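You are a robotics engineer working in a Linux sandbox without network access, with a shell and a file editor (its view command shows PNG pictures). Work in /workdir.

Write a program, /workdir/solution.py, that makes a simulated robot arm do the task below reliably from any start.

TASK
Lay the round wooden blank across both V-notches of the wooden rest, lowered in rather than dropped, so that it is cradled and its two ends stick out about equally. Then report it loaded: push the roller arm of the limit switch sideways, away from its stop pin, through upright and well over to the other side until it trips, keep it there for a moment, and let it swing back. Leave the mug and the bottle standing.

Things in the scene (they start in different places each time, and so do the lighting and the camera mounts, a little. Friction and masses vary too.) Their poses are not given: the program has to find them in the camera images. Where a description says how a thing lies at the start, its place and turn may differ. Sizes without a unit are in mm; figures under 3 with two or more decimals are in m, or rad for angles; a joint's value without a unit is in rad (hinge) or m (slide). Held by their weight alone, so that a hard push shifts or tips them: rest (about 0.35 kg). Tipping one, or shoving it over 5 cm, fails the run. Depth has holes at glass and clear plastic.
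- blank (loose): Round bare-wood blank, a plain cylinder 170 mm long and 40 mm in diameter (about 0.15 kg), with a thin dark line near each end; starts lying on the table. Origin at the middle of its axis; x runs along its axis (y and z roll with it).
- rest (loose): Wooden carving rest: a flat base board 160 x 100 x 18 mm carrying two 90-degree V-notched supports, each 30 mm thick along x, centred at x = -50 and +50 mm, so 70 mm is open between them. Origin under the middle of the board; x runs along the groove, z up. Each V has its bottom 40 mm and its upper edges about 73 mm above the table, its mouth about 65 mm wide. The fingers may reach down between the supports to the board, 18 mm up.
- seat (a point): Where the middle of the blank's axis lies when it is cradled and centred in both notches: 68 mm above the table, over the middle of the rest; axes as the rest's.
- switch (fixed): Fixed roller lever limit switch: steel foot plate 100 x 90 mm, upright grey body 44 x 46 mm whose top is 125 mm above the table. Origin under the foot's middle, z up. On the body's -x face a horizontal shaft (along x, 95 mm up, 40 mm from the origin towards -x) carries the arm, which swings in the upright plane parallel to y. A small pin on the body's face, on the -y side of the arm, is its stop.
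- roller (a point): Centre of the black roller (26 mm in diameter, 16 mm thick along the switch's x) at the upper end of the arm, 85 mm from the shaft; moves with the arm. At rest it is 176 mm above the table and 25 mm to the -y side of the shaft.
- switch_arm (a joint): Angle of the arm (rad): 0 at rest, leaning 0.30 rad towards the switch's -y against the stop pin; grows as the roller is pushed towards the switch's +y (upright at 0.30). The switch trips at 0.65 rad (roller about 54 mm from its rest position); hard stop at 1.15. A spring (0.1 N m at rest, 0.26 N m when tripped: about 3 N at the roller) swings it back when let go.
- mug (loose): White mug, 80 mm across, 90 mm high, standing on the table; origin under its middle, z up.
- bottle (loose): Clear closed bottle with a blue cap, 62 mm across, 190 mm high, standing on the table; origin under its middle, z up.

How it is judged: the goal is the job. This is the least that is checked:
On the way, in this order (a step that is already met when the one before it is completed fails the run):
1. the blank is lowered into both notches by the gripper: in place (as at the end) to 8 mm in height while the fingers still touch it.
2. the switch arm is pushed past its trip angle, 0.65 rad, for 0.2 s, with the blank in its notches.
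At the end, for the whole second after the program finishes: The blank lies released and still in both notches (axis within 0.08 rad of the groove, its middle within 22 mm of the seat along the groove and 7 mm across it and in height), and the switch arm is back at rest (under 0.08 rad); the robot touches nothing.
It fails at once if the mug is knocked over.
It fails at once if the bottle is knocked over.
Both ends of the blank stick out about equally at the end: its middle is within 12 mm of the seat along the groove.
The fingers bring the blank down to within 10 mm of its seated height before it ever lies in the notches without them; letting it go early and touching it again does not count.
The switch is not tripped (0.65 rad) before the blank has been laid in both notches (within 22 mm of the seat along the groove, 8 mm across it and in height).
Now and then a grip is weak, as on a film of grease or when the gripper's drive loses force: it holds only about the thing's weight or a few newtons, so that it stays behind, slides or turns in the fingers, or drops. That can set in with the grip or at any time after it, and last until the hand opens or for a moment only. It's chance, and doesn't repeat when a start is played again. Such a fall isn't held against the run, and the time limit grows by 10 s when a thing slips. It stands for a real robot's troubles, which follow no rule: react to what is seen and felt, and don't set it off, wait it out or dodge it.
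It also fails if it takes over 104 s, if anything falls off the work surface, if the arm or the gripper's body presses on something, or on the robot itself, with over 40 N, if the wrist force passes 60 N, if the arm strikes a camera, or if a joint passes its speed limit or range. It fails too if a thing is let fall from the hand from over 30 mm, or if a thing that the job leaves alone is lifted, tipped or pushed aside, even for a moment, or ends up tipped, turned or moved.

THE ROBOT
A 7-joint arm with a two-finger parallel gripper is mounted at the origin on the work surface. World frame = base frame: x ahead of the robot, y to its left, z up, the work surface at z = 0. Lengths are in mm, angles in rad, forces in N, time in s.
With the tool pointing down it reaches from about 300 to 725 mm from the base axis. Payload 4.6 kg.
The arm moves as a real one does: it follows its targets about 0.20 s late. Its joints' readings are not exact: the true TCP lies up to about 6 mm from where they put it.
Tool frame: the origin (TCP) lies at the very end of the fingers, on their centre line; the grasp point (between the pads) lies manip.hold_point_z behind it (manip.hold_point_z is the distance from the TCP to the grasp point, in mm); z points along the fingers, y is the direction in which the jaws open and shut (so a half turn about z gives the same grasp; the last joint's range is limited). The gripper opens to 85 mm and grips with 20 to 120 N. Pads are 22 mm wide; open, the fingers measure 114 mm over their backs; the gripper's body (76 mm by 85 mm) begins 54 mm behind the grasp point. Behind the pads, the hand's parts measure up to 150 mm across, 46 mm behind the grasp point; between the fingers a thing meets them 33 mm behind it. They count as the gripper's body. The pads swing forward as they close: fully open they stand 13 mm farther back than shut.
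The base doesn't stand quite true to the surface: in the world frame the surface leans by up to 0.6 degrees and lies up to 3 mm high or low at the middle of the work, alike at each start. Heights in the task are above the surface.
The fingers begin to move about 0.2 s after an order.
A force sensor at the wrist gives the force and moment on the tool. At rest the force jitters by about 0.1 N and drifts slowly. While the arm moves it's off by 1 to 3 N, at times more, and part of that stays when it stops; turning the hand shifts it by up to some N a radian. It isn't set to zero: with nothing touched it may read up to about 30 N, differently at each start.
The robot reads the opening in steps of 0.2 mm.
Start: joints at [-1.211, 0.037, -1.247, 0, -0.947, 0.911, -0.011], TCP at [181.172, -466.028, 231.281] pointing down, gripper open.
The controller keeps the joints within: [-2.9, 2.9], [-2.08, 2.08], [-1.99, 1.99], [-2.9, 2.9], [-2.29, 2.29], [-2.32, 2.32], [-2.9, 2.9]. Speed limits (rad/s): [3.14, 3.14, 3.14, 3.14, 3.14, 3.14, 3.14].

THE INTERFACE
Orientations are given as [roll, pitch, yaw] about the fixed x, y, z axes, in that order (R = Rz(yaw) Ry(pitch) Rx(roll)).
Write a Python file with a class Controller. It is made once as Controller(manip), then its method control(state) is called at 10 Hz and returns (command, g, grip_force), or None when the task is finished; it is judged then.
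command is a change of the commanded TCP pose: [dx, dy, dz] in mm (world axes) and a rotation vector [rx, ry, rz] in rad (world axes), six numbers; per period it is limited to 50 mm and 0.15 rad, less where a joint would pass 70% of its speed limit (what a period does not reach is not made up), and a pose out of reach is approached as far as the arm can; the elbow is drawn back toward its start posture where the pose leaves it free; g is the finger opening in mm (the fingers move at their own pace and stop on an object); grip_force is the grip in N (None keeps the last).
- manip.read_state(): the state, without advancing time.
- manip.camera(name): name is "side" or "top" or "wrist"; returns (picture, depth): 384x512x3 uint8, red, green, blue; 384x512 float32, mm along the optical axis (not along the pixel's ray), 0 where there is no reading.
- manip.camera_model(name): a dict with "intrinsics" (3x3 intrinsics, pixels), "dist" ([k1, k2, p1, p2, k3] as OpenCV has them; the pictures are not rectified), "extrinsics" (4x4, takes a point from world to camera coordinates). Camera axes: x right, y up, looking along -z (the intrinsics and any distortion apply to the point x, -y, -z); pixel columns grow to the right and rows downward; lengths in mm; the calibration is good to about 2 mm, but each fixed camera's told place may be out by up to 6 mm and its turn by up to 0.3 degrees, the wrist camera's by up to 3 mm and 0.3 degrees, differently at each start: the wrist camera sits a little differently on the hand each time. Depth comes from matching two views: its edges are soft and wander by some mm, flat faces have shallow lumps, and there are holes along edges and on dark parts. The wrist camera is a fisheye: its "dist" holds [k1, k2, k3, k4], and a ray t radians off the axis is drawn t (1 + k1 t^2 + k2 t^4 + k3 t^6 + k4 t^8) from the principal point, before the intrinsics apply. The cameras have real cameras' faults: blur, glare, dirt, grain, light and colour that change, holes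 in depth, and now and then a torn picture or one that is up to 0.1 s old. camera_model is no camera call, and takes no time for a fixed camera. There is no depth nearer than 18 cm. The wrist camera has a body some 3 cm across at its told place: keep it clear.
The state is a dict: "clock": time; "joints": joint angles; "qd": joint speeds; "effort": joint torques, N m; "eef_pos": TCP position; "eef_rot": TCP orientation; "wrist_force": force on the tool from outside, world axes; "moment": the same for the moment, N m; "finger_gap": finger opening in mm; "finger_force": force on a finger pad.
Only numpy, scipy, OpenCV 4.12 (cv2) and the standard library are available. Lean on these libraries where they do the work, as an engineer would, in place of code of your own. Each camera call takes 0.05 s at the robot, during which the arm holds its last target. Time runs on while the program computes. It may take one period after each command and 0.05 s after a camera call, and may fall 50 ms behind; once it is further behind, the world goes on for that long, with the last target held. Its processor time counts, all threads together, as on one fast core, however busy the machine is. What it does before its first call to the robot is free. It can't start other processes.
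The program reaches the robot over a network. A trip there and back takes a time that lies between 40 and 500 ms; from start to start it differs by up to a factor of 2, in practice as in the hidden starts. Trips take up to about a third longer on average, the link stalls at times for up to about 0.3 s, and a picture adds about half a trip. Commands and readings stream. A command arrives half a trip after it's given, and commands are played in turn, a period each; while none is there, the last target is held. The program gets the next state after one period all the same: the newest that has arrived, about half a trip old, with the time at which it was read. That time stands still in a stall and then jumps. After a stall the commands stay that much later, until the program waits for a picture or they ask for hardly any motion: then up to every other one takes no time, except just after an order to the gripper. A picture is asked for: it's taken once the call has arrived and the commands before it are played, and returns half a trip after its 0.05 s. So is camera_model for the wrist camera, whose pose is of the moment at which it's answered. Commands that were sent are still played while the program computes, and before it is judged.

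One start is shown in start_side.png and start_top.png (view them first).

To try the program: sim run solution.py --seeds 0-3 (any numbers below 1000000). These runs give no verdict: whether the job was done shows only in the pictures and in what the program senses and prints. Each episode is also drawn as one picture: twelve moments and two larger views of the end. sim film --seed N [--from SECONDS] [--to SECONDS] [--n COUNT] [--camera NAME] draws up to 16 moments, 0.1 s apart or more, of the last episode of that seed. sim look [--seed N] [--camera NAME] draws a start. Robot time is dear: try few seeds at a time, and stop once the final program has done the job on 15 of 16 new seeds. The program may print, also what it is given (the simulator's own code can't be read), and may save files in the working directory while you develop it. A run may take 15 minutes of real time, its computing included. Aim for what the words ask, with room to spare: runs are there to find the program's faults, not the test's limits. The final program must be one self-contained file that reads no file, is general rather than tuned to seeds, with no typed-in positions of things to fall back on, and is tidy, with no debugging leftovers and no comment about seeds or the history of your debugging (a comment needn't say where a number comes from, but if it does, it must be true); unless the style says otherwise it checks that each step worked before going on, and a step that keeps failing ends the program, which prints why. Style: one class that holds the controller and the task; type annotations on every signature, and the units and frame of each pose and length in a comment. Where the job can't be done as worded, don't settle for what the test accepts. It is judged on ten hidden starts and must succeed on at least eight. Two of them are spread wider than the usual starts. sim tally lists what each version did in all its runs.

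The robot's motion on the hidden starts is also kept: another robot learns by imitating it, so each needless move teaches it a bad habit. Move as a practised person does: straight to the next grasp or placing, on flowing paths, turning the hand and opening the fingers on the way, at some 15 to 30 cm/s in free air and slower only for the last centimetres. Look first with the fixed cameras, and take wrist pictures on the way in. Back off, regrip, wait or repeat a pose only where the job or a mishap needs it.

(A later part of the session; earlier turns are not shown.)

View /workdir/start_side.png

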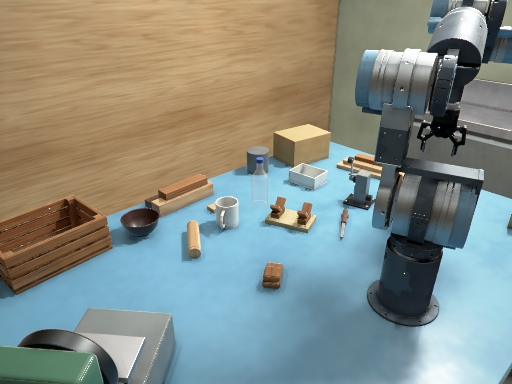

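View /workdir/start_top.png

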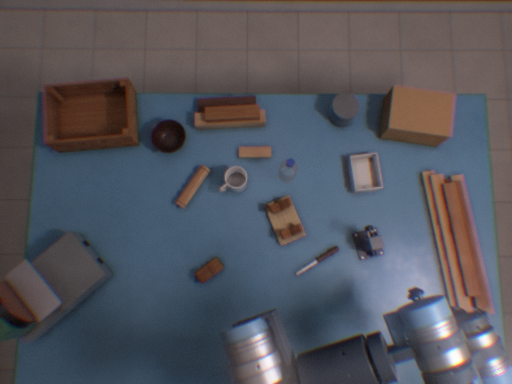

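```bash
cd /workdir; cat > solution.py <<'E'
"""Lay the wooden blank in the V-notches of the rest, then trip the limit switch.

Units and frames: lengths are in mm, angles in rad, forces in N and times in s. Positions
are in the world (base) frame unless a comment names another one.

A Pose is [x, y, z, yaw, pitch] in the world frame, with the turn Rz(yaw) Ry(pitch). For a
thing it places the thing's own frame; for the hand it places the TCP, with a further half
turn about x, so that the fingers point down at zero pitch.
"""
from collections import deque
from typing import Any, Callable, Generator

import cv2
import numpy as np
from scipy import ndimage
from scipy.optimize import least_squares
from scipy.spatial.transform import Rotation

Array = np.ndarray
Pose = np.ndarray
Shape = Callable[[Array], Array]       # points in a thing's frame (mm) -> signed distance (mm)
Steps = Generator[Array, None, Any]    # yields one arm command per period

# The things (mm and rad, each in its own frame).
BLANK_RADIUS = 20.0
BLANK_LENGTH = 170.0
SEAT_HEIGHT = 68.3
MUG_HEIGHT = 90.0
TALL_HEIGHT = 193.0        # covers the bottle and the upright roller
SHAFT_HEIGHT = 95.0
ARM_LENGTH = 85.0
ARM_LEAN = 0.30
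ROLLER_RADIUS = 13.0
ROLLER_X = -49.0           # the roller sits on the outer side of the arm
TRIP_ANGLE = 0.65
PUSH_ANGLE = 0.90          # midway between the trip angle and the hard stop

# The hand (mm, tool frame; N).
GRIP_FORCE = 20.0
GRASP_DEPTH = 13.0         # from the held blank's axis to the TCP
FINGER_BACK = 12.0         # from the centre line to the back of a shut finger
OPEN_GAP = 66.0
NARROW_GAP = 52.0
# Barely under the blank's diameter: the grip is full, yet if the blank drops into the
# notches the fingers stay wide enough to slide over it instead of ramming it.
HOLD_GAP = 38.6
MAX_OFFSET = 15.0          # how far from the seat the fingers still fit between the supports
CONTACT_FORCE = 4.0

# Motion (mm/s, rad/s, s; heights are of the TCP above the table, in mm).
PERIOD = 0.1
FAST, APPROACH, GENTLE = 260.0, 170.0, 90.0
TURN_RATE = 1.0
SMOOTHING = np.hanning(9)[1:-1] / np.hanning(9).sum()
LOOK_HEIGHT = 140.0        # keeps the rest and the blank beyond the wrist camera's blind range
HIGH_LOOK = 232.0          # the same for the roller; also gives a wide view for searching
CLEARANCE = 22.0
REACH = (260.0, 790.0)     # ring about the base axis in which things are sought
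TIME_LIMIT = 100.0

# Height map of the table: cell size and cell centres (mm, world frame).
CELL = 8.0
MAP_X = np.arange(-80.0, 900.0, CELL)
MAP_Y = np.arange(-840.0, 848.0, CELL)
MAP_XY = np.stack(np.meshgrid(MAP_X, MAP_Y, indexing="ij"), axis=-1)


class Controller:
    """Runs the task as a coroutine, of which control() plays one period per call."""

    def __init__(self, manip: Any) -> None:
        self.manip = manip
        self.state: dict[str, Any] = {}
        self.target = np.zeros(5)               # commanded hand Pose
        self.home = np.zeros(5)                 # hand Pose at the start
        self.gap = OPEN_GAP                     # commanded finger opening, mm
        self.wrist_model: dict[str, Any] = {}
        self.wrist_rays = np.zeros(0)           # per pixel, camera frame, at unit depth
        self.hand_eye = np.eye(4)               # wrist camera frame -> tool frame, mm
        self.obstacles = np.zeros(MAP_XY.shape[:2])   # heights above the table, mm
        self.rest = np.zeros(5)                 # latest Pose of the rest
        self.switch = np.zeros(5)               # latest Pose of the switch
        self.steps = self._task()

    def control(self, state: dict[str, Any]) -> tuple[Array, float, float] | None:
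        """Return (change of TCP pose in mm and rad, world axes; opening in mm; grip in N)."""
        self.state = state
        try:
            command = next(self.steps, None)
        except RuntimeError as reason:
            print(f"Giving up: {reason}")
            return None
        return None if command is None else (command, self.gap, GRIP_FORCE)

    # ------------------------------------------------------------------ the task

    def _task(self) -> Steps:
        self._calibrate()
        blank = self._survey()
        yield from self._load(blank)
        yield from self._report()
        print("The blank is loaded and reported.")

    def _load(self, guess: Pose) -> Steps:
        """Bring the blank, thought to lie at `guess`, into the notches and see it there."""
        blank, points = yield from self._find_blank(guess, disturbed=False)
        for _ in range(6):
            if self.state["clock"] > TIME_LIMIT - 15.0:
                break
            placed = yield from self._transfer(blank, points)
            guess = self.rest if placed else self._measured_pose()
            blank, points = yield from self._find_blank(guess, disturbed=not placed)
            if placed and self._seated(blank, points):
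                return
        raise RuntimeError("the blank could not be laid in the notches")

    def _transfer(self, blank: Pose, points: Array) -> Steps:
        """Grasp the blank and lower it into the rest; False if it was left elsewhere."""
        on_rest = np.linalg.norm(blank[:2] - self.rest[:2]) < 60.0 and self._fit_rest(points)
        held, gap, aside = self._plan_grasp(blank, points)
        grasp = self._hand_for(blank, held)
        self.gap = gap
        yield from self._move([(self._shifted(grasp, z=55.0), APPROACH), (grasp, GENTLE)])
        if not (yield from self._grip()):
            print("The fingers missed the blank.")
            return False
        if aside and not on_rest and blank[2] < 1.6 * BLANK_RADIUS:
            print("The blank is hemmed in: drawing it clear.")
            yield from self._move([(self._shifted(grasp, y=aside, z=2.0), GENTLE)])
            yield from self._release()
            return False
        if not on_rest:
            held = yield from self._carry(held)
        if held is None or not (yield from self._lower(held)):
            print("The blank slipped out of the fingers.")
            return False
        yield from self._release()
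        return True

    def _carry(self, held: Array) -> Steps:
        """Carry the blank to beside the rest and measure both; return `held`, None if lost.

        `held` is the blank's middle in the tool frame, mm.
        """
        side = np.sign(self._to_local(self.target[:3], self.rest)[1]) or 1.0
        for attempt in range(3):
            look = self._shifted(self.rest, y=side * (112.0 + 15.0 * attempt))
            look[2:4] = LOOK_HEIGHT + 25.0 * attempt, self._best_yaw(look)
            if not (yield from self._move(self._route(look, True), self._blank_lost)):
                return None
            points, _, blind = yield from self._wrist_view()
            if self._blank_lost():
                return None
            if self._fit_rest(points):
                return self._measure_held(blind, held)
        raise RuntimeError("the wrist camera cannot make out the rest")

    def _lower(self, held: Array) -> Steps:
        """Lower the blank (middle at `held`, tool frame, mm) into the notches; False if lost."""
        seat = self._shifted(self.rest, z=SEAT_HEIGHT)
        seat[3] = self._best_yaw(seat)
        down = self._hand_for(seat, np.clip(held, [-MAX_OFFSET, 0, -30], [MAX_OFFSET, 0, 10]))
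        free_force = self.state["wrist_force"][2]
        legs = self._route(self._shifted(down, z=55.0), True)
        legs += [(self._shifted(down, z=18.0), APPROACH), (self._shifted(down, z=1.0), 45.0)]
        if not (yield from self._move(legs, self._blank_lost)):
            return False
        # Creep on until the notches take the load. A weak grip may never build up that
        # force, so the creep is bounded and the next picture has the last word.
        while self.target[2] > down[2] - 3.0:
            if self.state["wrist_force"][2] - free_force > CONTACT_FORCE:
                break
            if self._blank_lost():
                return False
            yield self._step_to(self._shifted(self.target, z=-2.0 * PERIOD))
        return True

    def _grip(self) -> Steps:
        """Close the fingers on the blank; True once the pads feel it."""
        self.gap = HOLD_GAP
        for _ in range(18):
            yield self._step_to(self.target)
            if self.state["finger_force"] > 1.0 and self.state["finger_gap"] < 44.0:
                return True
        return False

    def _release(self) -> Steps:
        self.gap = OPEN_GAP
        yield from self._wait(3)

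    def _blank_lost(self) -> bool:
        return self.state["finger_force"] < 0.2 and self.state["finger_gap"] < HOLD_GAP + 0.4

    def _seated(self, blank: Pose, points: Array) -> bool:
        """Whether the blank is cradled and centred in the rest, both seen in `points`."""
        if not self._fit_rest(points):
            return False
        offset = self._to_local(blank[:3], self.rest) - [0.0, 0.0, SEAT_HEIGHT]
        skew = np.hypot(np.sin(blank[3] - self.rest[3]), blank[4])
        print(f"Blank against the seat: {offset.round(1)} mm, {skew:.3f} rad.")
        return bool(np.all(np.abs(offset) < [7.0, 5.0, 5.0]) and skew < 0.06)

    def _find_blank(self, guess: Pose, disturbed: bool) -> Steps:
        """Look at the blank from above; return its Pose and the points of that picture.

        A `disturbed` blank may be rolling: it must be seen twice at the same place.
        """
        self.gap = OPEN_GAP
        height = HIGH_LOOK if disturbed else LOOK_HEIGHT
        previous, misses = None, 0
        for _ in range(12):
            look = np.array([*guess[:2], height, self._best_yaw(guess), 0.0])
            if previous is None or np.linalg.norm(look[:2] - self.target[:2]) > 30.0:
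                yield from self._move(self._route(look, False))
            points, normals, _ = yield from self._wrist_view()
            blank, whole = self._fit_blank(points, normals)
            if blank is None:
                previous, misses, height, disturbed = None, misses + 1, HIGH_LOOK, True
                guess = yield from self._next_place(misses, guess)
                continue
            still = previous is not None and np.linalg.norm(blank[:3] - previous[:3]) < 3.0
            near = np.linalg.norm(blank[:2] - self.target[:2]) < 50.0
            if whole and near and (still or not disturbed):
                return blank, points
            guess, previous, height = blank, blank if whole else None, LOOK_HEIGHT + 20.0
        raise RuntimeError("the blank cannot be located")

    def _next_place(self, misses: int, guess: Pose) -> Steps:
        """The Pose at which to seek the blank after `misses` fruitless wrist pictures."""
        if misses > 5:
            raise RuntimeError("the blank is nowhere within reach")
        if misses == 1:
            return guess
        if misses >= 4:     # the arm may be hiding it from the top camera
            yield from self._move(self._route(self.home, False))
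        found = self._match(self._top_view()[0], self._blank_shape, (105.0, 38.0))
        return self.rest if found is None else found

    def _report(self) -> Steps:
        """Push the roller over until the switch trips, hold it, and ease it back."""
        self.gap = 0.0
        yield from self._find_switch()
        for _ in range(3):
            arc = [self._push_pose(a) for a in np.linspace(0.0, PUSH_ANGLE, 4)]
            beside = self._shifted(arc[0], offset=self._turn(self.switch).apply([0, -16.0, 0]))
            above = np.array([*beside[:2], HIGH_LOOK, *beside[3:]])
            yield from self._move([(self._shifted(beside, z=40.0), APPROACH), (beside, APPROACH)]
                                  + [(pose, GENTLE) for pose in arc])
            _, _, blind = yield from self._wrist_view()
            angle = self._arm_angle(blind)
            print(f"Switch arm held at {angle:.2f} rad.")
            yield from self._move([(pose, GENTLE) for pose in arc[::-1]] + [(above, APPROACH)])
            if not self._fit_switch((yield from self._wrist_view())[0]):
                yield from self._find_switch()
            if angle > TRIP_ANGLE + 0.08:
                return
        raise RuntimeError("the switch arm does not go past its trip angle")

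    def _find_switch(self) -> Steps:
        """Go above where the push begins and see the switch there, its arm at rest."""
        for back in (0.0, 35.0, 70.0):
            look = self._push_pose(0.0)
            look = self._shifted(look, offset=self._turn(self.switch).apply([0, -16.0, 0]))
            look = self._shifted(look, x=-back)
            look[2] = HIGH_LOOK + back / 2
            yield from self._move(self._route(look, False))
            if self._fit_switch((yield from self._wrist_view())[0]):
                return
        raise RuntimeError("the switch is not seen with its arm at rest")

    def _push_pose(self, angle: float) -> Pose:
        """Hand Pose at which the back of a shut finger holds the switch arm at `angle`."""
        tip = self._roller(angle) - [0.0, ROLLER_RADIUS + FINGER_BACK, ROLLER_RADIUS + 1.0]
        pose = self._shifted(self.switch, *tip)
        pose[3] = self._best_yaw(self.switch)
        return pose

    def _plan_grasp(self, blank: Pose, points: Array) -> tuple[Array, float, float]:
        """Choose the most central, deepest grasp that clears the surrounding `points`.

        Returns the blank's middle in the tool frame, the finger opening, and how far to
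        draw the blank along its y if that grasp is too poor to carry it with (else 0); mm.
        """
        local = self._to_local(points, blank)
        local = local[(np.abs(local[:, :2]) < 150.0).all(axis=1) & (self._blank_shape(local) > 4)]
        x, y, z = local[local[:, 2] > -GRASP_DEPTH - 2.0].T
        options = []
        for gap in (OPEN_GAP, NARROW_GAP):
            for shift in np.arange(-60.0, 61.0, 6.0):
                underside = self._hand_underside(x - shift, y, gap)
                for depth in (GRASP_DEPTH, 7.0, 1.0, -3.0):
                    hits = np.count_nonzero(z > underside - depth - 2.0)
                    cost = abs(shift) + 3.0 * (GRASP_DEPTH - depth) + 0.2 * (OPEN_GAP - gap)
                    options.append((cost + 20.0 * max(hits - 4, 0), hits, shift, depth, gap))
        _, hits, shift, depth, gap = min(options)
        if hits > 15:
            raise RuntimeError("there is no room for the fingers beside the blank")
        aside = 0.0
        if abs(shift) > MAX_OFFSET or depth < 7.0:
            in_way = z > self._hand_underside(x, y, OPEN_GAP) - GRASP_DEPTH - 2.0
            aside = -40.0 * float(np.sign(y[in_way].sum()))
        return np.array([-shift, 0.0, -depth]), gap, aside

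    # ------------------------------------------------------------------ motion

    def _move(self, legs: list[tuple[Pose, float]],
              abort: Callable[[], bool] | None = None) -> Steps:
        """Flow through the hand Poses, each at its speed (mm/s); False if `abort` stopped it."""
        knots = np.array([self.target] + [pose for pose, _ in legs])
        spans = np.diff(knots, axis=0)
        durations = np.maximum(np.linalg.norm(spans[:, :3], axis=1) / [v for _, v in legs],
                               np.linalg.norm(spans[:, 3:], axis=1) / TURN_RATE)
        times = np.concatenate([[0.0], np.cumsum(durations + 1e-6)])
        window = deque([self.target] * len(SMOOTHING), maxlen=len(SMOOTHING))
        now, end = 0.0, times[-1]
        while True:
            if abort is not None and abort():
                end = min(end, now)
            now = min(now + PERIOD, end)
            window.append(np.array([np.interp(now, times, column) for column in knots.T]))
            yield self._step_to(SMOOTHING @ np.array(window))
            if now == end and np.allclose(window[0], window[-1]):
                return end == times[-1]

    def _wait(self, periods: int) -> Steps:
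        for _ in range(periods):
            yield self._step_to(self.target)

    def _step_to(self, pose: Pose) -> Array:
        """The command (mm and rad, world axes) that makes `pose` the hand's target."""
        turn = self._turn(pose) * self._turn(self.target).inv()
        command = np.concatenate([pose[:3] - self.target[:3], turn.as_rotvec()])
        self.target = pose
        return command

    def _route(self, goal: Pose, carrying: bool) -> list[tuple[Pose, float]]:
        """Legs to the hand Pose `goal`: straight in plan, drawn taut over the obstacles."""
        path = np.linspace(self.target, goal, 25)
        radius = np.linalg.norm(path[:, :2], axis=1)
        inner = min(360.0, radius[0], radius[-1])     # mm: skirts the robot's base
        path[:, :2] *= np.maximum(inner / radius, 1.0)[:, None]
        # Footprint of the hand and its load (tool frame): x, y and height above the TCP.
        x, y = np.mgrid[-96:97:12, -84:85:12].reshape(2, -1).astype(float)
        underside = self._hand_underside(x, y, max(self.gap, HOLD_GAP))
        if carrying:
            underside[(np.abs(x) < 90.0) & (np.abs(y) < 25.0)] = -10.0
        for pose in path:
            cos, sin = np.cos(pose[3]), np.sin(pose[3])
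            cells = [(pose[0] + cos * x + sin * y - MAP_X[0]) / CELL,
                     (pose[1] + sin * x - cos * y - MAP_Y[0]) / CELL]
            heights = ndimage.map_coordinates(self.obstacles, cells, order=0)
            pose[2] = np.max(heights - underside) + CLEARANCE
        path[0, 2] = max(path[0, 2], self.target[2])
        path[-1, 2] = max(path[-1, 2], goal[2])
        corner = 0
        while corner < len(path) - 1:     # upper hull of the heights
            slopes = (path[corner + 1:, 2] - path[corner, 2]) / np.arange(1, len(path) - corner)
            reach = 1 + int(np.argmax(slopes))
            path[corner:corner + reach + 1, 2] = path[corner, 2] + slopes.max() * np.arange(reach + 1)
            corner += reach
        return [(path[0], APPROACH)] + [(pose, FAST) for pose in path[1:]] + [(goal, APPROACH)]

    @staticmethod
    def _hand_underside(x: Array, y: Array, gap: float) -> Array:
        """Height of the hand's underside above the TCP over (x, y); mm, tool frame."""
        across = np.abs(y) - gap / 2
        parts = [((np.abs(x) < 15) & (across < 17), 0.0),         # fingertips
                 ((np.abs(x) < 23) & (across < 24), 32.0),        # finger links
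                 ((np.abs(x) < 23) & (across < 42), 50.0),
                 ((np.abs(x) < 45) & (np.abs(y) < 50), 68.0),     # body
                 ((np.abs(x) < 97) & (np.abs(y) < 40), 120.0)]    # camera, on either side
        return np.select([inside for inside, _ in parts], [z for _, z in parts], 1000.0)

    def _best_yaw(self, thing: Pose) -> float:
        """The hand yaw along the thing's x that asks least of the last joint."""
        now = self.target[3] - np.arctan2(self.target[1], self.target[0])
        azimuth = np.arctan2(thing[1], thing[0])
        twists = (thing[3] - azimuth) % np.pi - np.array([0.0, np.pi])
        cost = np.abs(twists - now) + 0.5 * np.abs(twists) + 10.0 * (np.abs(twists) > 2.5)
        return float(azimuth + twists[np.argmin(cost)])

    def _hand_for(self, blank: Pose, held: Array) -> Pose:
        """Hand Pose that has the blank at `blank` when its middle is at `held` (tool, mm)."""
        return self._shifted(blank, x=-held[0], z=held[2])

    def _measured_pose(self) -> Pose:
        _, pitch, yaw = self.state["eef_rot"]
        yaw += 2 * np.pi * np.round((self.target[3] - yaw) / (2 * np.pi))
        return np.array([*self.state["eef_pos"], yaw, pitch])

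    # ------------------------------------------------------------------ top camera

    def _survey(self) -> Pose:
        """Find the things from above and map the obstacles; return the blank's Pose."""
        for _ in range(4):
            mean, highest, picture, depth, model = self._top_view()
            blank = self._match(mean, self._blank_shape, (105.0, 38.0))
            rest = self._match(mean, self._rest_shape, (95.0, 65.0))
            switch = self._spot_switch(mean, picture, depth, model)
            if blank is not None and rest is not None and switch is not None:
                break
        else:
            raise RuntimeError("the top camera does not show the blank, the rest and the switch")
        self.rest, self.switch = rest, switch
        cells = np.dstack([MAP_XY, np.zeros(highest.shape)])
        highest[(np.abs(self._to_local(cells, blank)[..., :2]) < [100, 35]).all(axis=-1)] = 0.0
        # Thin walls and tips read too low from so far away.
        highest = np.where(highest > 48.0, np.maximum(highest, MUG_HEIGHT), 48.0)
        roller = self._shifted(switch, *self._roller(0.0))[:2]
        for centre, radius in [(roller, 28.0)] + [(c, 36.0) for c in self._spot_glass(depth, model)]:
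            highest[np.linalg.norm(MAP_XY - centre, axis=-1) < radius] = TALL_HEIGHT
        disc = cv2.getStructuringElement(cv2.MORPH_ELLIPSE, (7, 7))
        self.obstacles = cv2.dilate(highest, disc)
        return blank

    def _top_view(self) -> tuple[Array, Array, Array, Array, dict[str, Any]]:
        """Maps of mean and greatest height above the table (mm), picture, depth and model."""
        picture, depth = self.manip.camera("top")
        model = self.manip.camera_model("top")
        eye, rays = self._world_rays(model, np.indices(depth.shape)[::-1].transpose(1, 2, 0))
        points = eye + rays * depth[..., None]
        radius = np.linalg.norm(points[..., :2], axis=-1)
        table = points[(depth > 0) & (radius < REACH[1]) & (np.abs(points[..., 2]) < 60.0)][::7]
        design = np.column_stack([table[:, :2], np.ones(len(table))])
        plane = np.array([0.0, 0.0, np.median(table[:, 2])])
        for band in (15.0, 10.0, 10.0):
            flat = np.abs(table[:, 2] - design @ plane) < band
            plane = np.linalg.lstsq(design[flat], table[flat, 2])[0]
        # Slide each point along its ray so that the table lies at z = 0, and drop the robot.
        height = points[..., 2] - points[..., :2] @ plane[:2] - plane[2]
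        points = eye + rays * ((height - eye[2]) / rays[..., 2])[..., None]
        robot = ndimage.binary_dilation((depth > 0) & (height > 225.0), iterations=7)
        points = points[(depth > 0) & ~robot]
        cells = np.round((points[:, :2] - MAP_XY[0, 0]) / CELL).astype(int)
        inside = ((cells >= 0) & (cells < MAP_XY.shape[:2])).all(axis=1)
        index, z = tuple(cells[inside].T), points[inside, 2]
        total, count, highest = np.zeros((3, *MAP_XY.shape[:2]))
        np.add.at(total, index, z)
        np.add.at(count, index, 1.0)
        np.maximum.at(highest, index, z)
        return total / np.maximum(count, 1.0), highest, picture, np.where(robot, np.nan, depth), model

    def _match(self, heights: Array, shape: Shape, window: tuple[float, float]) -> Pose | None:
        """Pose on the table at which `shape` best explains the height map, if it does so well.

        `window` is the half length and half width (mm, the thing's frame) that is compared.
        """
        grid = np.arange(-14, 15) * CELL
        x, y, z = np.meshgrid(grid / 2, grid / 2, np.arange(0.0, 80.0, 2.0), indexing="ij")
        lift = BLANK_RADIUS if shape == self._blank_shape else 0.0
        inside = shape(np.stack([2 * x, 2 * y, z - lift], axis=-1)) < 0.0
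        relief = cv2.GaussianBlur((z * inside).max(axis=-1), (0, 0), 0.6)
        mask = ((np.abs(grid)[:, None] < window[0]) & (np.abs(grid) < window[1])).astype(float)
        heights = np.minimum(heights, MUG_HEIGHT).astype(np.float32)
        yaws = np.arange(-90.0, 90.0, 6.0)
        errors = []
        for yaw in yaws:
            turn = cv2.getRotationMatrix2D((14, 14), yaw, 1.0)
            weight, template = (cv2.warpAffine(a, turn, a.shape) for a in (mask, relief * mask))
            error = cv2.filter2D(heights ** 2, -1, weight) - 2 * cv2.filter2D(heights, -1, template)
            errors.append(1.0 + error / np.sum(relief ** 2 * mask))
        errors = np.where(self._in_reach(), errors, np.inf)
        k, i, j = np.unravel_index(np.argmin(errors), errors.shape)
        if errors[k, i, j] > 0.3:
            return None
        return np.array([*MAP_XY[i, j], lift, np.radians(yaws[k]), 0.0])

    def _spot_switch(self, heights: Array, picture: Array, depth: Array,
                     model: dict[str, Any]) -> Pose | None:
        """Rough Pose of the switch: a small plateau at its height, a dark roller beside it."""
        plateau = ((heights > 100.0) & (heights < 150.0)).astype(float)
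        score = ndimage.uniform_filter(plateau, 5) - ndimage.uniform_filter(plateau, 17)
        score = ndimage.gaussian_filter(score, 1.0) * self._in_reach()
        if score.max() < 0.25:
            return None
        centre = MAP_XY[np.unravel_index(np.argmax(score), score.shape)]
        poses = [np.array([*centre, 0.0, yaw, 0.0]) for yaw in np.arange(-np.pi, np.pi, 0.05)]
        rollers = np.array([self._shifted(pose, *self._roller(0.0))[:3] for pose in poses])
        extrinsics = np.asarray(model["extrinsics"])
        seen = (rollers @ extrinsics[:3, :3].T + extrinsics[:3, 3]) * [1, -1, -1]
        pixels = cv2.projectPoints(seen, np.zeros(3), np.zeros(3), np.asarray(model["intrinsics"]),
                                   np.asarray(model["dist"]))[0][:, 0]
        grey = picture.mean(axis=2)
        dark = np.clip(1.0 - grey / ndimage.uniform_filter(grey, 61), 0.0, 0.3)
        # Up there the depth is either missing (which reads as 0) or nearer than the body.
        raised = depth < seen[:, 2].mean() + 25.0
        evidence = ndimage.gaussian_filter(raised * (0.1 + dark), 2.5)
        return poses[int(np.argmax(ndimage.map_coordinates(evidence, pixels.T[::-1], order=1)))]

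    def _spot_glass(self, depth: Array, model: dict[str, Any]) -> list[Array]:
        """Where (x, y; mm) the bottle may stand: under each large hole in the top depth."""
        holes = cv2.morphologyEx((depth == 0).astype(np.uint8), cv2.MORPH_OPEN, np.ones((5, 5)))
        _, _, stats, centres = cv2.connectedComponentsWithStats(holes)
        eye, rays = self._world_rays(model, centres)
        spots = eye + rays * ((0.4 * TALL_HEIGHT - eye[2]) / rays[:, 2:])
        return list(spots[1:, :2][stats[1:, cv2.CC_STAT_AREA] > 180])

    @staticmethod
    def _in_reach() -> Array:
        radius = np.linalg.norm(MAP_XY, axis=-1)
        return (radius > REACH[0]) & (radius < REACH[1])

    @staticmethod
    def _world_rays(model: dict[str, Any], pixels: Array) -> tuple[Array, Array]:
        """A fixed camera's place (mm) and its pixels' rays at unit depth, world frame."""
        flat = cv2.undistortPoints(pixels.reshape(-1, 1, 2).astype(float),
                                   np.asarray(model["intrinsics"]), np.asarray(model["dist"]))
        rays = np.insert(flat.reshape(pixels.shape) * [1, -1], 2, -1.0, axis=-1)
        camera = np.linalg.inv(model["extrinsics"])
        return camera[:3, 3], rays @ camera[:3, :3].T

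    # ------------------------------------------------------------------ wrist camera

    def _calibrate(self) -> None:
        """Read the wrist camera's optics and its place on the hand, with the arm still."""
        self.wrist_model = model = self.manip.camera_model("wrist")
        self.state = self.manip.read_state()
        self.home = self.target = self._measured_pose()
        self.hand_eye = np.linalg.inv(model["extrinsics"] @ self._tool_frame())
        pixels = np.indices((384, 512))[::-1].transpose(1, 2, 0).astype(float)
        flat = cv2.fisheye.undistortPoints(pixels.reshape(-1, 1, 2), np.asarray(model["intrinsics"]),
                                           np.asarray(model["dist"]))
        self.wrist_rays = np.insert(flat.reshape(pixels.shape) * [1, -1], 2, -1.0, axis=-1)

    def _tool_frame(self) -> Array:
        """4x4 transform from the tool frame to the world frame (mm), as last measured."""
        frame = np.eye(4)
        frame[:3, :3] = Rotation.from_euler("xyz", self.state["eef_rot"]).as_matrix()
        frame[:3, 3] = self.state["eef_pos"]
        return frame

    def _wrist_view(self) -> Steps:
        """Let the arm settle and take a wrist picture.

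        Returns surface points (mm) and normals in the world frame, and the mask of pixels
        without depth, which outlines whatever is close to the camera.
        """
        yield from self._wait(2)
        for _ in range(4):
            _, depth = self.manip.camera("wrist")
            self.state = self.manip.read_state()
            if np.abs(self.state["qd"]).max() < 0.03:
                break
        self.target = self._measured_pose()
        blind = cv2.medianBlur((depth == 0).astype(np.uint8), 5) > 0
        known = (depth > 0).astype(np.float32)
        depth = cv2.GaussianBlur(depth, (5, 5), 1.2) / (cv2.GaussianBlur(known, (5, 5), 1.2) + 1e-6)
        camera = self._tool_frame() @ self.hand_eye
        rays = self.wrist_rays[::2, ::2] @ camera[:3, :3].T
        points = camera[:3, 3] + rays * depth[::2, ::2, None]
        normals = np.cross(*np.gradient(points, axis=(0, 1)))
        normals /= np.linalg.norm(normals, axis=-1, keepdims=True) + 1e-9
        # Soft depth edges leave false surfaces that run along the rays.
        facing = -np.sum(normals * rays, axis=-1) / np.linalg.norm(rays, axis=-1)
        good = (facing > 0.35) & (depth[::2, ::2] > 170.0)
        good &= ~ndimage.binary_dilation(blind[::2, ::2], iterations=2)
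        return points[good], normals[good], blind

    def _fit_blank(self, points: Array, normals: Array) -> tuple[Pose | None, bool]:
        """The blank's Pose, however it lies, and whether both its ends are seen."""
        raised = (points[:, 2] > 14.0) & (points[:, 2] < 150.0)
        points, normals = points[raised], normals[raised]
        if len(points) < 200:
            return None, False
        # One radius behind the blank's surface lies its axis: seek that line by RANSAC.
        cores = points - BLANK_RADIUS * normals
        random = np.random.default_rng(0)
        a, b = random.integers(len(points), size=(2, 40000))
        lengths = np.linalg.norm(cores[b] - cores[a], axis=1) + 1e-9
        axes = (cores[b] - cores[a]) / lengths[:, None]
        square = np.maximum(*(np.abs(np.sum(normals[i] * axes, axis=1)) for i in (a, b))) < 0.15
        curved = np.sum(normals[a] * normals[b], axis=1) < 0.85
        trials = np.flatnonzero(square & curved & (lengths > 50.0) & (lengths < 160.0))[:200]
        if len(trials) == 0:
            return None, False
        middles, axes = (cores[a[trials]] + cores[b[trials]]) / 2, axes[trials]
        offsets = cores[::len(cores) // 2000 + 1, None] - middles
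        along = np.sum(offsets * axes, axis=-1)
        votes = (np.sum(offsets ** 2, axis=-1) - along ** 2 < 3.5 ** 2) & (np.abs(along) < 120.0)
        best = np.argmax(votes.sum(axis=0))
        axis = axes[best]
        pose = np.array([*middles[best], np.arctan2(axis[1], axis[0]), -np.arcsin(axis[2])])
        for tolerance in (7.0, 5.0):
            local = self._to_local(cores, pose)
            skin = points[(np.hypot(*local[:, 1:].T) < tolerance) & (np.abs(local[:, 0]) < 170.0)]
            # Keep the longest unbroken stretch along the axis.
            along = np.sort(self._to_local(skin, pose)[:, 0])
            along = max(np.split(along, np.flatnonzero(np.diff(along) > 4.0) + 1), key=len)
            if len(along) < 150:
                return None, False
            ends = np.percentile(along, [0.3, 99.7])
            pose = self._shifted(pose, x=ends.mean())
            skin = skin[np.abs(self._to_local(skin, pose)[:, 0]) < np.ptp(ends) / 2]

            def misfit(change: Array) -> Array:
                moved = self._shifted(pose, y=change[0], z=change[1]) + [0, 0, 0, *change[2:]]
                return np.hypot(*self._to_local(skin, moved)[:, 1:].T) - BLANK_RADIUS

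            fit = least_squares(misfit, np.zeros(4), loss="cauchy", x_scale=[1, 1, 0.02, 0.02])
            pose = self._shifted(pose, y=fit.x[0], z=fit.x[1]) + [0, 0, 0, *fit.x[2:]]
        rounded = np.std(self._to_local(skin, pose)[:, 1:], axis=0).max() > 6.5
        if not rounded or np.median(np.abs(fit.fun)) > 1.0 or np.ptp(ends) < 70.0:
            return None, False
        yaw = self._best_yaw(pose)
        pose[3:] = yaw, pose[4] * np.sign(np.cos(yaw - pose[3]))
        return pose, bool(abs(np.ptp(ends) - BLANK_LENGTH) < 12.0)

    def _fit_rest(self, points: Array) -> bool:
        """Refine the rest's Pose; True if the board and both supports are seen."""
        pose, local = self._fit_shape(points, self._rest_shape, self.rest, np.arange(-2, 3) * 0.12)
        board = np.abs(local[:, 2] - 18.0) < 3.0
        parts = [board] + [(local[:, 2] > 42.0) & (side * local[:, 0] > 0) for side in (-1, 1)]
        if min(np.count_nonzero(part) for part in parts) < 30:
            return False
        self.rest = pose
        return True

    def _fit_switch(self, points: Array) -> bool:
        """Refine the switch's Pose; True if its body and the roller, at rest, are seen."""
        pose, local = self._fit_shape(points, self._switch_shape, self.switch, np.arange(24) * 0.262)
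        roller = np.count_nonzero(local[:, 2] > 165.0)
        if roller < 30 or np.count_nonzero(np.abs(local[:, 2] - 125.0) < 3.0) < 60:
            return False
        self.switch = pose
        return True

    def _fit_shape(self, points: Array, shape: Shape, guess: Pose,
                   turns: Array) -> tuple[Pose, Array]:
        """Fit a shape that stands on the table near `guess`, trying the `turns` (rad) of yaw.

        Returns its Pose and the points that lie on it, in its own frame (mm).
        """
        points = points[np.linalg.norm(points[:, :2] - guess[:2], axis=1) < 125.0]
        raised = points[points[:, 2] > 12.0]
        if len(raised) < 100:
            return guess, np.zeros((0, 3))
        raised = raised[::len(raised) // 250 + 1]
        shifts = np.mgrid[-36:37:9, -36:37:9, 0:1].reshape(3, -1).T
        starts = []
        for turn in turns:
            pose = guess + [0, 0, 0, turn, 0]
            local = self._to_local(raised, pose) - shifts[:, None]
            costs = np.minimum(np.abs(shape(local)), 12.0).mean(axis=1)
            starts.append((costs.min(), self._shifted(pose, *shifts[np.argmin(costs)])))
        values = min(starts, key=lambda start: start[0])[1][:4]
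        sample = points[::len(points) // 2500 + 1]

        def misfit(values: Array) -> Array:
            local = self._to_local(sample, np.append(values, 0.0))
            return np.minimum(shape(local), local[:, 2])

        for scale in (5.0, 1.5):
            values = least_squares(misfit, values, loss="cauchy", f_scale=scale,
                                   x_scale=[1, 1, 1, 0.02], ftol=1e-4, max_nfev=15).x
        pose = np.append(values, 0.0)
        local = self._to_local(points, pose)
        return pose, local[np.abs(shape(local)) < 2.5]

    def _measure_held(self, blind: Array, held: Array) -> Array:
        """Where the blank's middle is in the hand (tool frame, mm), from its outline.

        Returns the expected place `held` unless the outline shows that the blank has slid.
        """
        outline = blind & ~ndimage.binary_erosion(blind, border_value=1)
        eye, rays = self.hand_eye[:3, 3], self.wrist_rays[outline] @ self.hand_eye[:3, :3].T
        rays /= rays[:, 2:]
        spots = eye + rays * (held[2] - eye[2])
        rays = rays[(spots[:, 0] > 22.0) & (np.abs(spots[:, 1]) < 36.0)][::3]   # beyond the fingers
        if len(rays) < 60:
            return held
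        samples = eye + rays[:, None] * (np.arange(-70.0, 50.0, 2.0) - eye[2])[:, None]

        def misses(pose: Pose) -> Array:
            return self._blank_shape(self._to_local(samples, pose)).min(axis=1)

        pose = np.array([*held, 0.0, 0.0])
        for scale in (6.0, 1.0):
            pose = least_squares(misses, pose, loss="cauchy", f_scale=scale, ftol=1e-3,
                                 x_scale=[1, 1, 1, 0.02, 0.02], max_nfev=15).x
        if np.mean(np.abs(misses(pose)) < 1.5) < 0.7:
            return held
        # The notches will level a blank that has turned about the pads.
        middle = pose[:3] - [0.0, pose[1], -np.tan(pose[4]) * pose[0]]
        return np.where(np.abs(middle - held) > [3.0, 0.0, 4.0], middle, held)

    def _arm_angle(self, blind: Array) -> float:
        """The greatest arm angle (rad) whose roller fits the outline in the wrist picture."""
        angles = np.arange(0.0, 1.16, 0.01)
        rims = np.array([self._roller(a) for a in angles]) + [0.0, ROLLER_RADIUS - 1.0, 0.0]
        rims = self._turn(self.switch).apply(rims) + self.switch[:3]
        view = np.linalg.inv(self._tool_frame() @ self.hand_eye)
        seen = (rims @ view[:3, :3].T + view[:3, 3]) * [1, -1, -1]
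        pixels = cv2.fisheye.projectPoints(seen[None], np.zeros(3), np.zeros(3),
                                           np.asarray(self.wrist_model["intrinsics"]),
                                           np.asarray(self.wrist_model["dist"]))[0][0]
        covered = ndimage.map_coordinates(blind, pixels.T[::-1], order=0)
        return float(np.max(angles * covered))

    # ------------------------------------------------------------------ geometry

    @staticmethod
    def _turn(pose: Pose) -> Rotation:
        return Rotation.from_euler("yz", [pose[4], pose[3]])

    def _shifted(self, pose: Pose, x: float = 0.0, y: float = 0.0, z: float = 0.0,
                 offset: Array | float = 0.0) -> Pose:
        """`pose` moved along its own x, y and z (z is up), and by `offset` (world); mm."""
        return np.concatenate([pose[:3] + self._turn(pose).apply([x, y, z]) + offset, pose[3:]])

    def _to_local(self, points: Array, pose: Pose) -> Array:
        """`points` (mm) in the frame placed by `pose`."""
        return (points - pose[:3]) @ self._turn(pose).as_matrix()

    @staticmethod
    def _roller(angle: float) -> Array:
        """The roller's centre (mm, switch frame) at the arm angle `angle` (rad)."""
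        return np.array([ROLLER_X, ARM_LENGTH * np.sin(angle - ARM_LEAN),
                         SHAFT_HEIGHT + ARM_LENGTH * np.cos(angle - ARM_LEAN)])

    @staticmethod
    def _solid(*beyond: Array) -> Array:
        """Signed distance (mm) to a box or cylinder, from the distances beyond its faces."""
        outside = np.sqrt(sum(np.maximum(distance, 0.0) ** 2 for distance in beyond))
        return outside + np.minimum(np.maximum.reduce(beyond), 0.0)

    def _blank_shape(self, points: Array) -> Array:
        x, y, z = np.moveaxis(points, -1, 0)
        return self._solid(np.abs(x) - BLANK_LENGTH / 2, np.hypot(y, z) - BLANK_RADIUS)

    def _rest_shape(self, points: Array) -> Array:
        x, y, z = np.abs(points[..., 0]), np.abs(points[..., 1]), points[..., 2]
        support = np.abs(x - 50.0) - 15.0
        up_slope, off_slope = (z - 40.0 + y) / np.sqrt(2), (z - 40.0 - y) / np.sqrt(2)
        board = self._solid(x - 80.0, y - 50.0, z - 18.0)
        pedestal = self._solid(support, y - 31.0, z - 38.0)
        cheek = self._solid(support, up_slope - 46.0, np.abs(off_slope + 5.0) - 5.0)
        return np.minimum.reduce([board, pedestal, cheek])

    def _switch_shape(self, points: Array) -> Array:
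        x, y, z = np.moveaxis(points, -1, 0)
        cx, cy, cz = self._roller(0.0)
        foot = self._solid(np.abs(x) - 50.0, np.abs(y) - 45.0, z - 8.0)
        body = self._solid(np.abs(x) - 22.0, np.abs(y) - 23.0, z - 125.0)
        roller = self._solid(np.abs(x - cx) - 8.0, np.hypot(y - cy, z - cz) - ROLLER_RADIUS)
        return np.minimum.reduce([foot, body, roller])
E
cat > off.py <<'E'
from viz import *
import solution as S, time
from solution import *
np.set_printoptions(precision=2,suppress=True,linewidth=160)
class M:
    def camera(s,n): return s.v[0],s.v[1]
    def camera_model(s,n): return s.v[2] if n!='wrist' else s.wm
    def read_state(s): return s.st
def run(g):
    try:
        while True: next(g)
    except StopIteration as e: return e.value
def mk():
    d=pickle.load(open('data/g00_a.pkl','rb')); m=M(); m.wm=d['wrist'][0][2]; m.st=d['state']; c=Controller(m); c._calibrate(); return c,m
if __name__=='__main__':
  c,m=mk(); A=[];B=[]
  for f in sorted(glob.glob('data/g*')):
    d=pickle.load(open(f,'rb')); m.v=d['top'][0]; t=time.process_time()
    b=c._survey(); print(f[5:8],b,c.rest,c.switch,round(time.process_time()-t,2))
    im=cv2.resize(m.v[0][...,::-1],None,fx=2,fy=2)
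    def px(p):
        E=m.v[2]['extrinsics']; q=(E[:3,:3]@p[:3]+E[:3,3])*[1,-1,-1]; return tuple((cv2.projectPoints(q[None],np.zeros(3),np.zeros(3),m.v[2]['intrinsics'],m.v[2]['dist'])[0][0,0]*2+.5).astype(int))
    for p in (b,c._shifted(c.rest,z=40)): cv2.line(im,px(c._shifted(p,x=-85)),px(c._shifted(p,x=85)),(0,0,255))
    cv2.line(im,px(c._shifted(c.switch,z=125)),px(c._shifted(c.switch,*c._roller(0))),(0,255,0))
    for g in c._spot_glass(c._top_view()[3],m.v[2]): cv2.circle(im,px(np.r_[g,185]),4,(0,255,255))
    A.append(im[230:530,200:780][:,:]); B.append(cv2.resize(col(c.obstacles,c.obstacles>0,0,200)[::-1,::-1],None,fx=2,fy=2,interpolation=0))
  for n,X in (('a',A),('b',B)): cv2.imwrite(n+'.png',np.vstack([np.hstack(X[i:i+4]) for i in range(0,16,4)]))
  for f,r in (('data/e465.pkl',(385,-240,-6)),('data/e520.pkl',(590,-75,-30))):
    log,pics,he=pickle.load(open(f,'rb')); c.rest=np.array([r[0],r[1],0,np.radians(r[2]),0])
    for tag,im,dp,mm,st in pics:
        m.v=(im,dp); m.st=st; t=time.process_time(); P,N,bl=run(c._wrist_view()); t1=time.process_time()
        if tag=='switch': c.switch=np.array([*(st['eef_pos'][:2]-[40,60]),0,3,0]); o=c._fit_switch(P),c.switch
        elif tag=='rest': o=c._fit_rest(P),c.rest,c._measure_held(bl,np.array([0,0,-13.])),c._fit_blank(P,N)
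        else:
            o=c._fit_blank(P,N)
            if tag=='check': o=o,c._seated(o[0],P),c.rest
            if tag=='blank': o=o,c._plan_grasp(o[0],P)
        print(tag,o,round(t1-t,3),round(time.process_time()-t1,3))
E
OMP_NUM_THREADS=1 OPENBLAS_NUM_THREADS=1 python3 off.py
```

View /workdir/a.png

View /workdir/b.png

```text
g00 [ 472.   -176.     20.     -0.73    0.  ] [616.   -64.     0.     0.31   0.  ] [536.   184.     0.     2.21   0.  ] 0.41
g01 [472.    88.    20.     0.94   0.  ] [ 384. -240.    0.    0.    0.] [384.   440.     0.    -3.09   0.  ] 0.27
g02 [ 600.   -104.     20.      0.21    0.  ] [ 560.   -392.      0.     -0.42    0.  ] [504.   224.     0.    -2.99   0.  ] 0.28
g03 [520.   248.    20.    -0.73   0.  ] [592.   -72.     0.    -0.52   0.  ] [ 496.   -384.      0.      2.56    0.  ] 0.42
g04 [488.   224.    20.    -0.94   0.  ] [448.    64.     0.    -0.42   0.  ] [ 416.   -232.      0.     -3.04    0.  ] 0.35
g05 [536.   128.    20.    -0.31   0.  ] [ 488. -232.    0.    0.    0.] [536.   408.     0.     2.31   0.  ] 0.28
g06 [ 440.   -272.     20.     -0.21    0.  ] [464.   296.     0.    -0.21   0.  ] [248.   672.     0.    -0.09   0.  ] 0.42
g07 [ 552.   -248.     20.     -0.52    0.  ] [544.    32.     0.     0.31   0.  ] [368.   672.     0.     2.01   0.  ] 0.4
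g08 [440.   336.    20.     0.63   0.  ] [ 504.   -368.      0.     -0.21    0.  ] [632.   -72.     0.     2.71   0.  ] 0.4
g09 [ 472.  -360.    20.     0.1    0. ] [456.     8.     0.     0.52   0.  ] [408.   264.     0.     2.11   0.  ] 0.41
g10 [544.   344.    20.    -0.84   0.  ] [ 512.   -248.      0.     -0.42    0.  ] [504.    80.     0.    -2.99   0.  ] 0.31
g11 [ 592.   -160.     20.     -0.21    0.  ] [472.    96.     0.    -0.42   0.  ] [400.   448.     0.    -2.99   0.  ] 0.27
g12 [ 464.   -272.     20.     -0.63    0.  ] [536.    32.     0.     0.42   0.  ] [512.   336.     0.     2.86   0.  ] 0.32
g13 [ 440.   -232.     20.     -0.21    0.  ] [568.    48.     0.    -0.52   0.  ] [584.   352.     0.    -2.49   0.  ] 0.3
g14 [504.    48.    20.     0.84   0.  ] [ 464.   -400.      0.      0.31    0.  ] [496.   184.     0.     2.46   0.  ] 0.3
g15 [464.   224.    20.    -0.73   0.  ] [ 560.   -136.      0.     -0.21    0.  ] [632.    96.     0.    -2.24   0.  ] 0.39
blank ((array([465.19,  75.12,  17.94,   0.9 ,   0.01]), True), (array([ -0.,   0., -13.]), 66.0, 0.0)) 0.016 0.069
held0 (None, False) 0.015 0.0
rest (True, array([ 384.56, -249.61,   -0.55,   -0.12,    0.  ]), array([  6.89,   0.  , -13.  ]), (None, False)) 0.016 0.144
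Blank against the seat: [4.3 0.1 0. ] mm, 0.013 rad.
check ((array([ 391.02, -230.7 ,   68.13,   -0.01,    0.01]), True), True, array([ 386.69, -230.77,   -0.18,   -0.02,    0.  ])) 0.018 0.078
switch (True, array([380.93, 422.2 ,  -2.86,   3.23,   0.  ])) 0.016 0.044
switch (True, array([381.29, 421.1 ,  -2.48,   3.23,   0.  ])) 0.011 0.049
blank ((array([505.6 , 244.53,  16.08,  -0.74,   0.  ]), True), (array([ -0.,   0., -13.]), 66.0, 0.0)) 0.015 0.053
held0 (None, False) 0.012 0.0
rest (True, array([573.41, -73.88,  -2.52,  -0.54,   0.  ]), array([  3.88,   0.  , -19.66]), (None, False)) 0.011 0.113
Blank against the seat: [19.5  0.  -0.3] mm, 0.009 rad.
check ((array([597.25, -71.28,  65.32,  -0.43,   0.01]), True), False, array([579.56, -63.14,  -2.67,  -0.43,   0.  ])) 0.012 0.081
switch (True, array([ 485.13, -380.54,   -2.79,    8.72,    0.  ])) 0.013 0.04
switch (True, array([ 484.93, -379.77,   -2.34,    8.73,    0.  ])) 0.011 0.049
```

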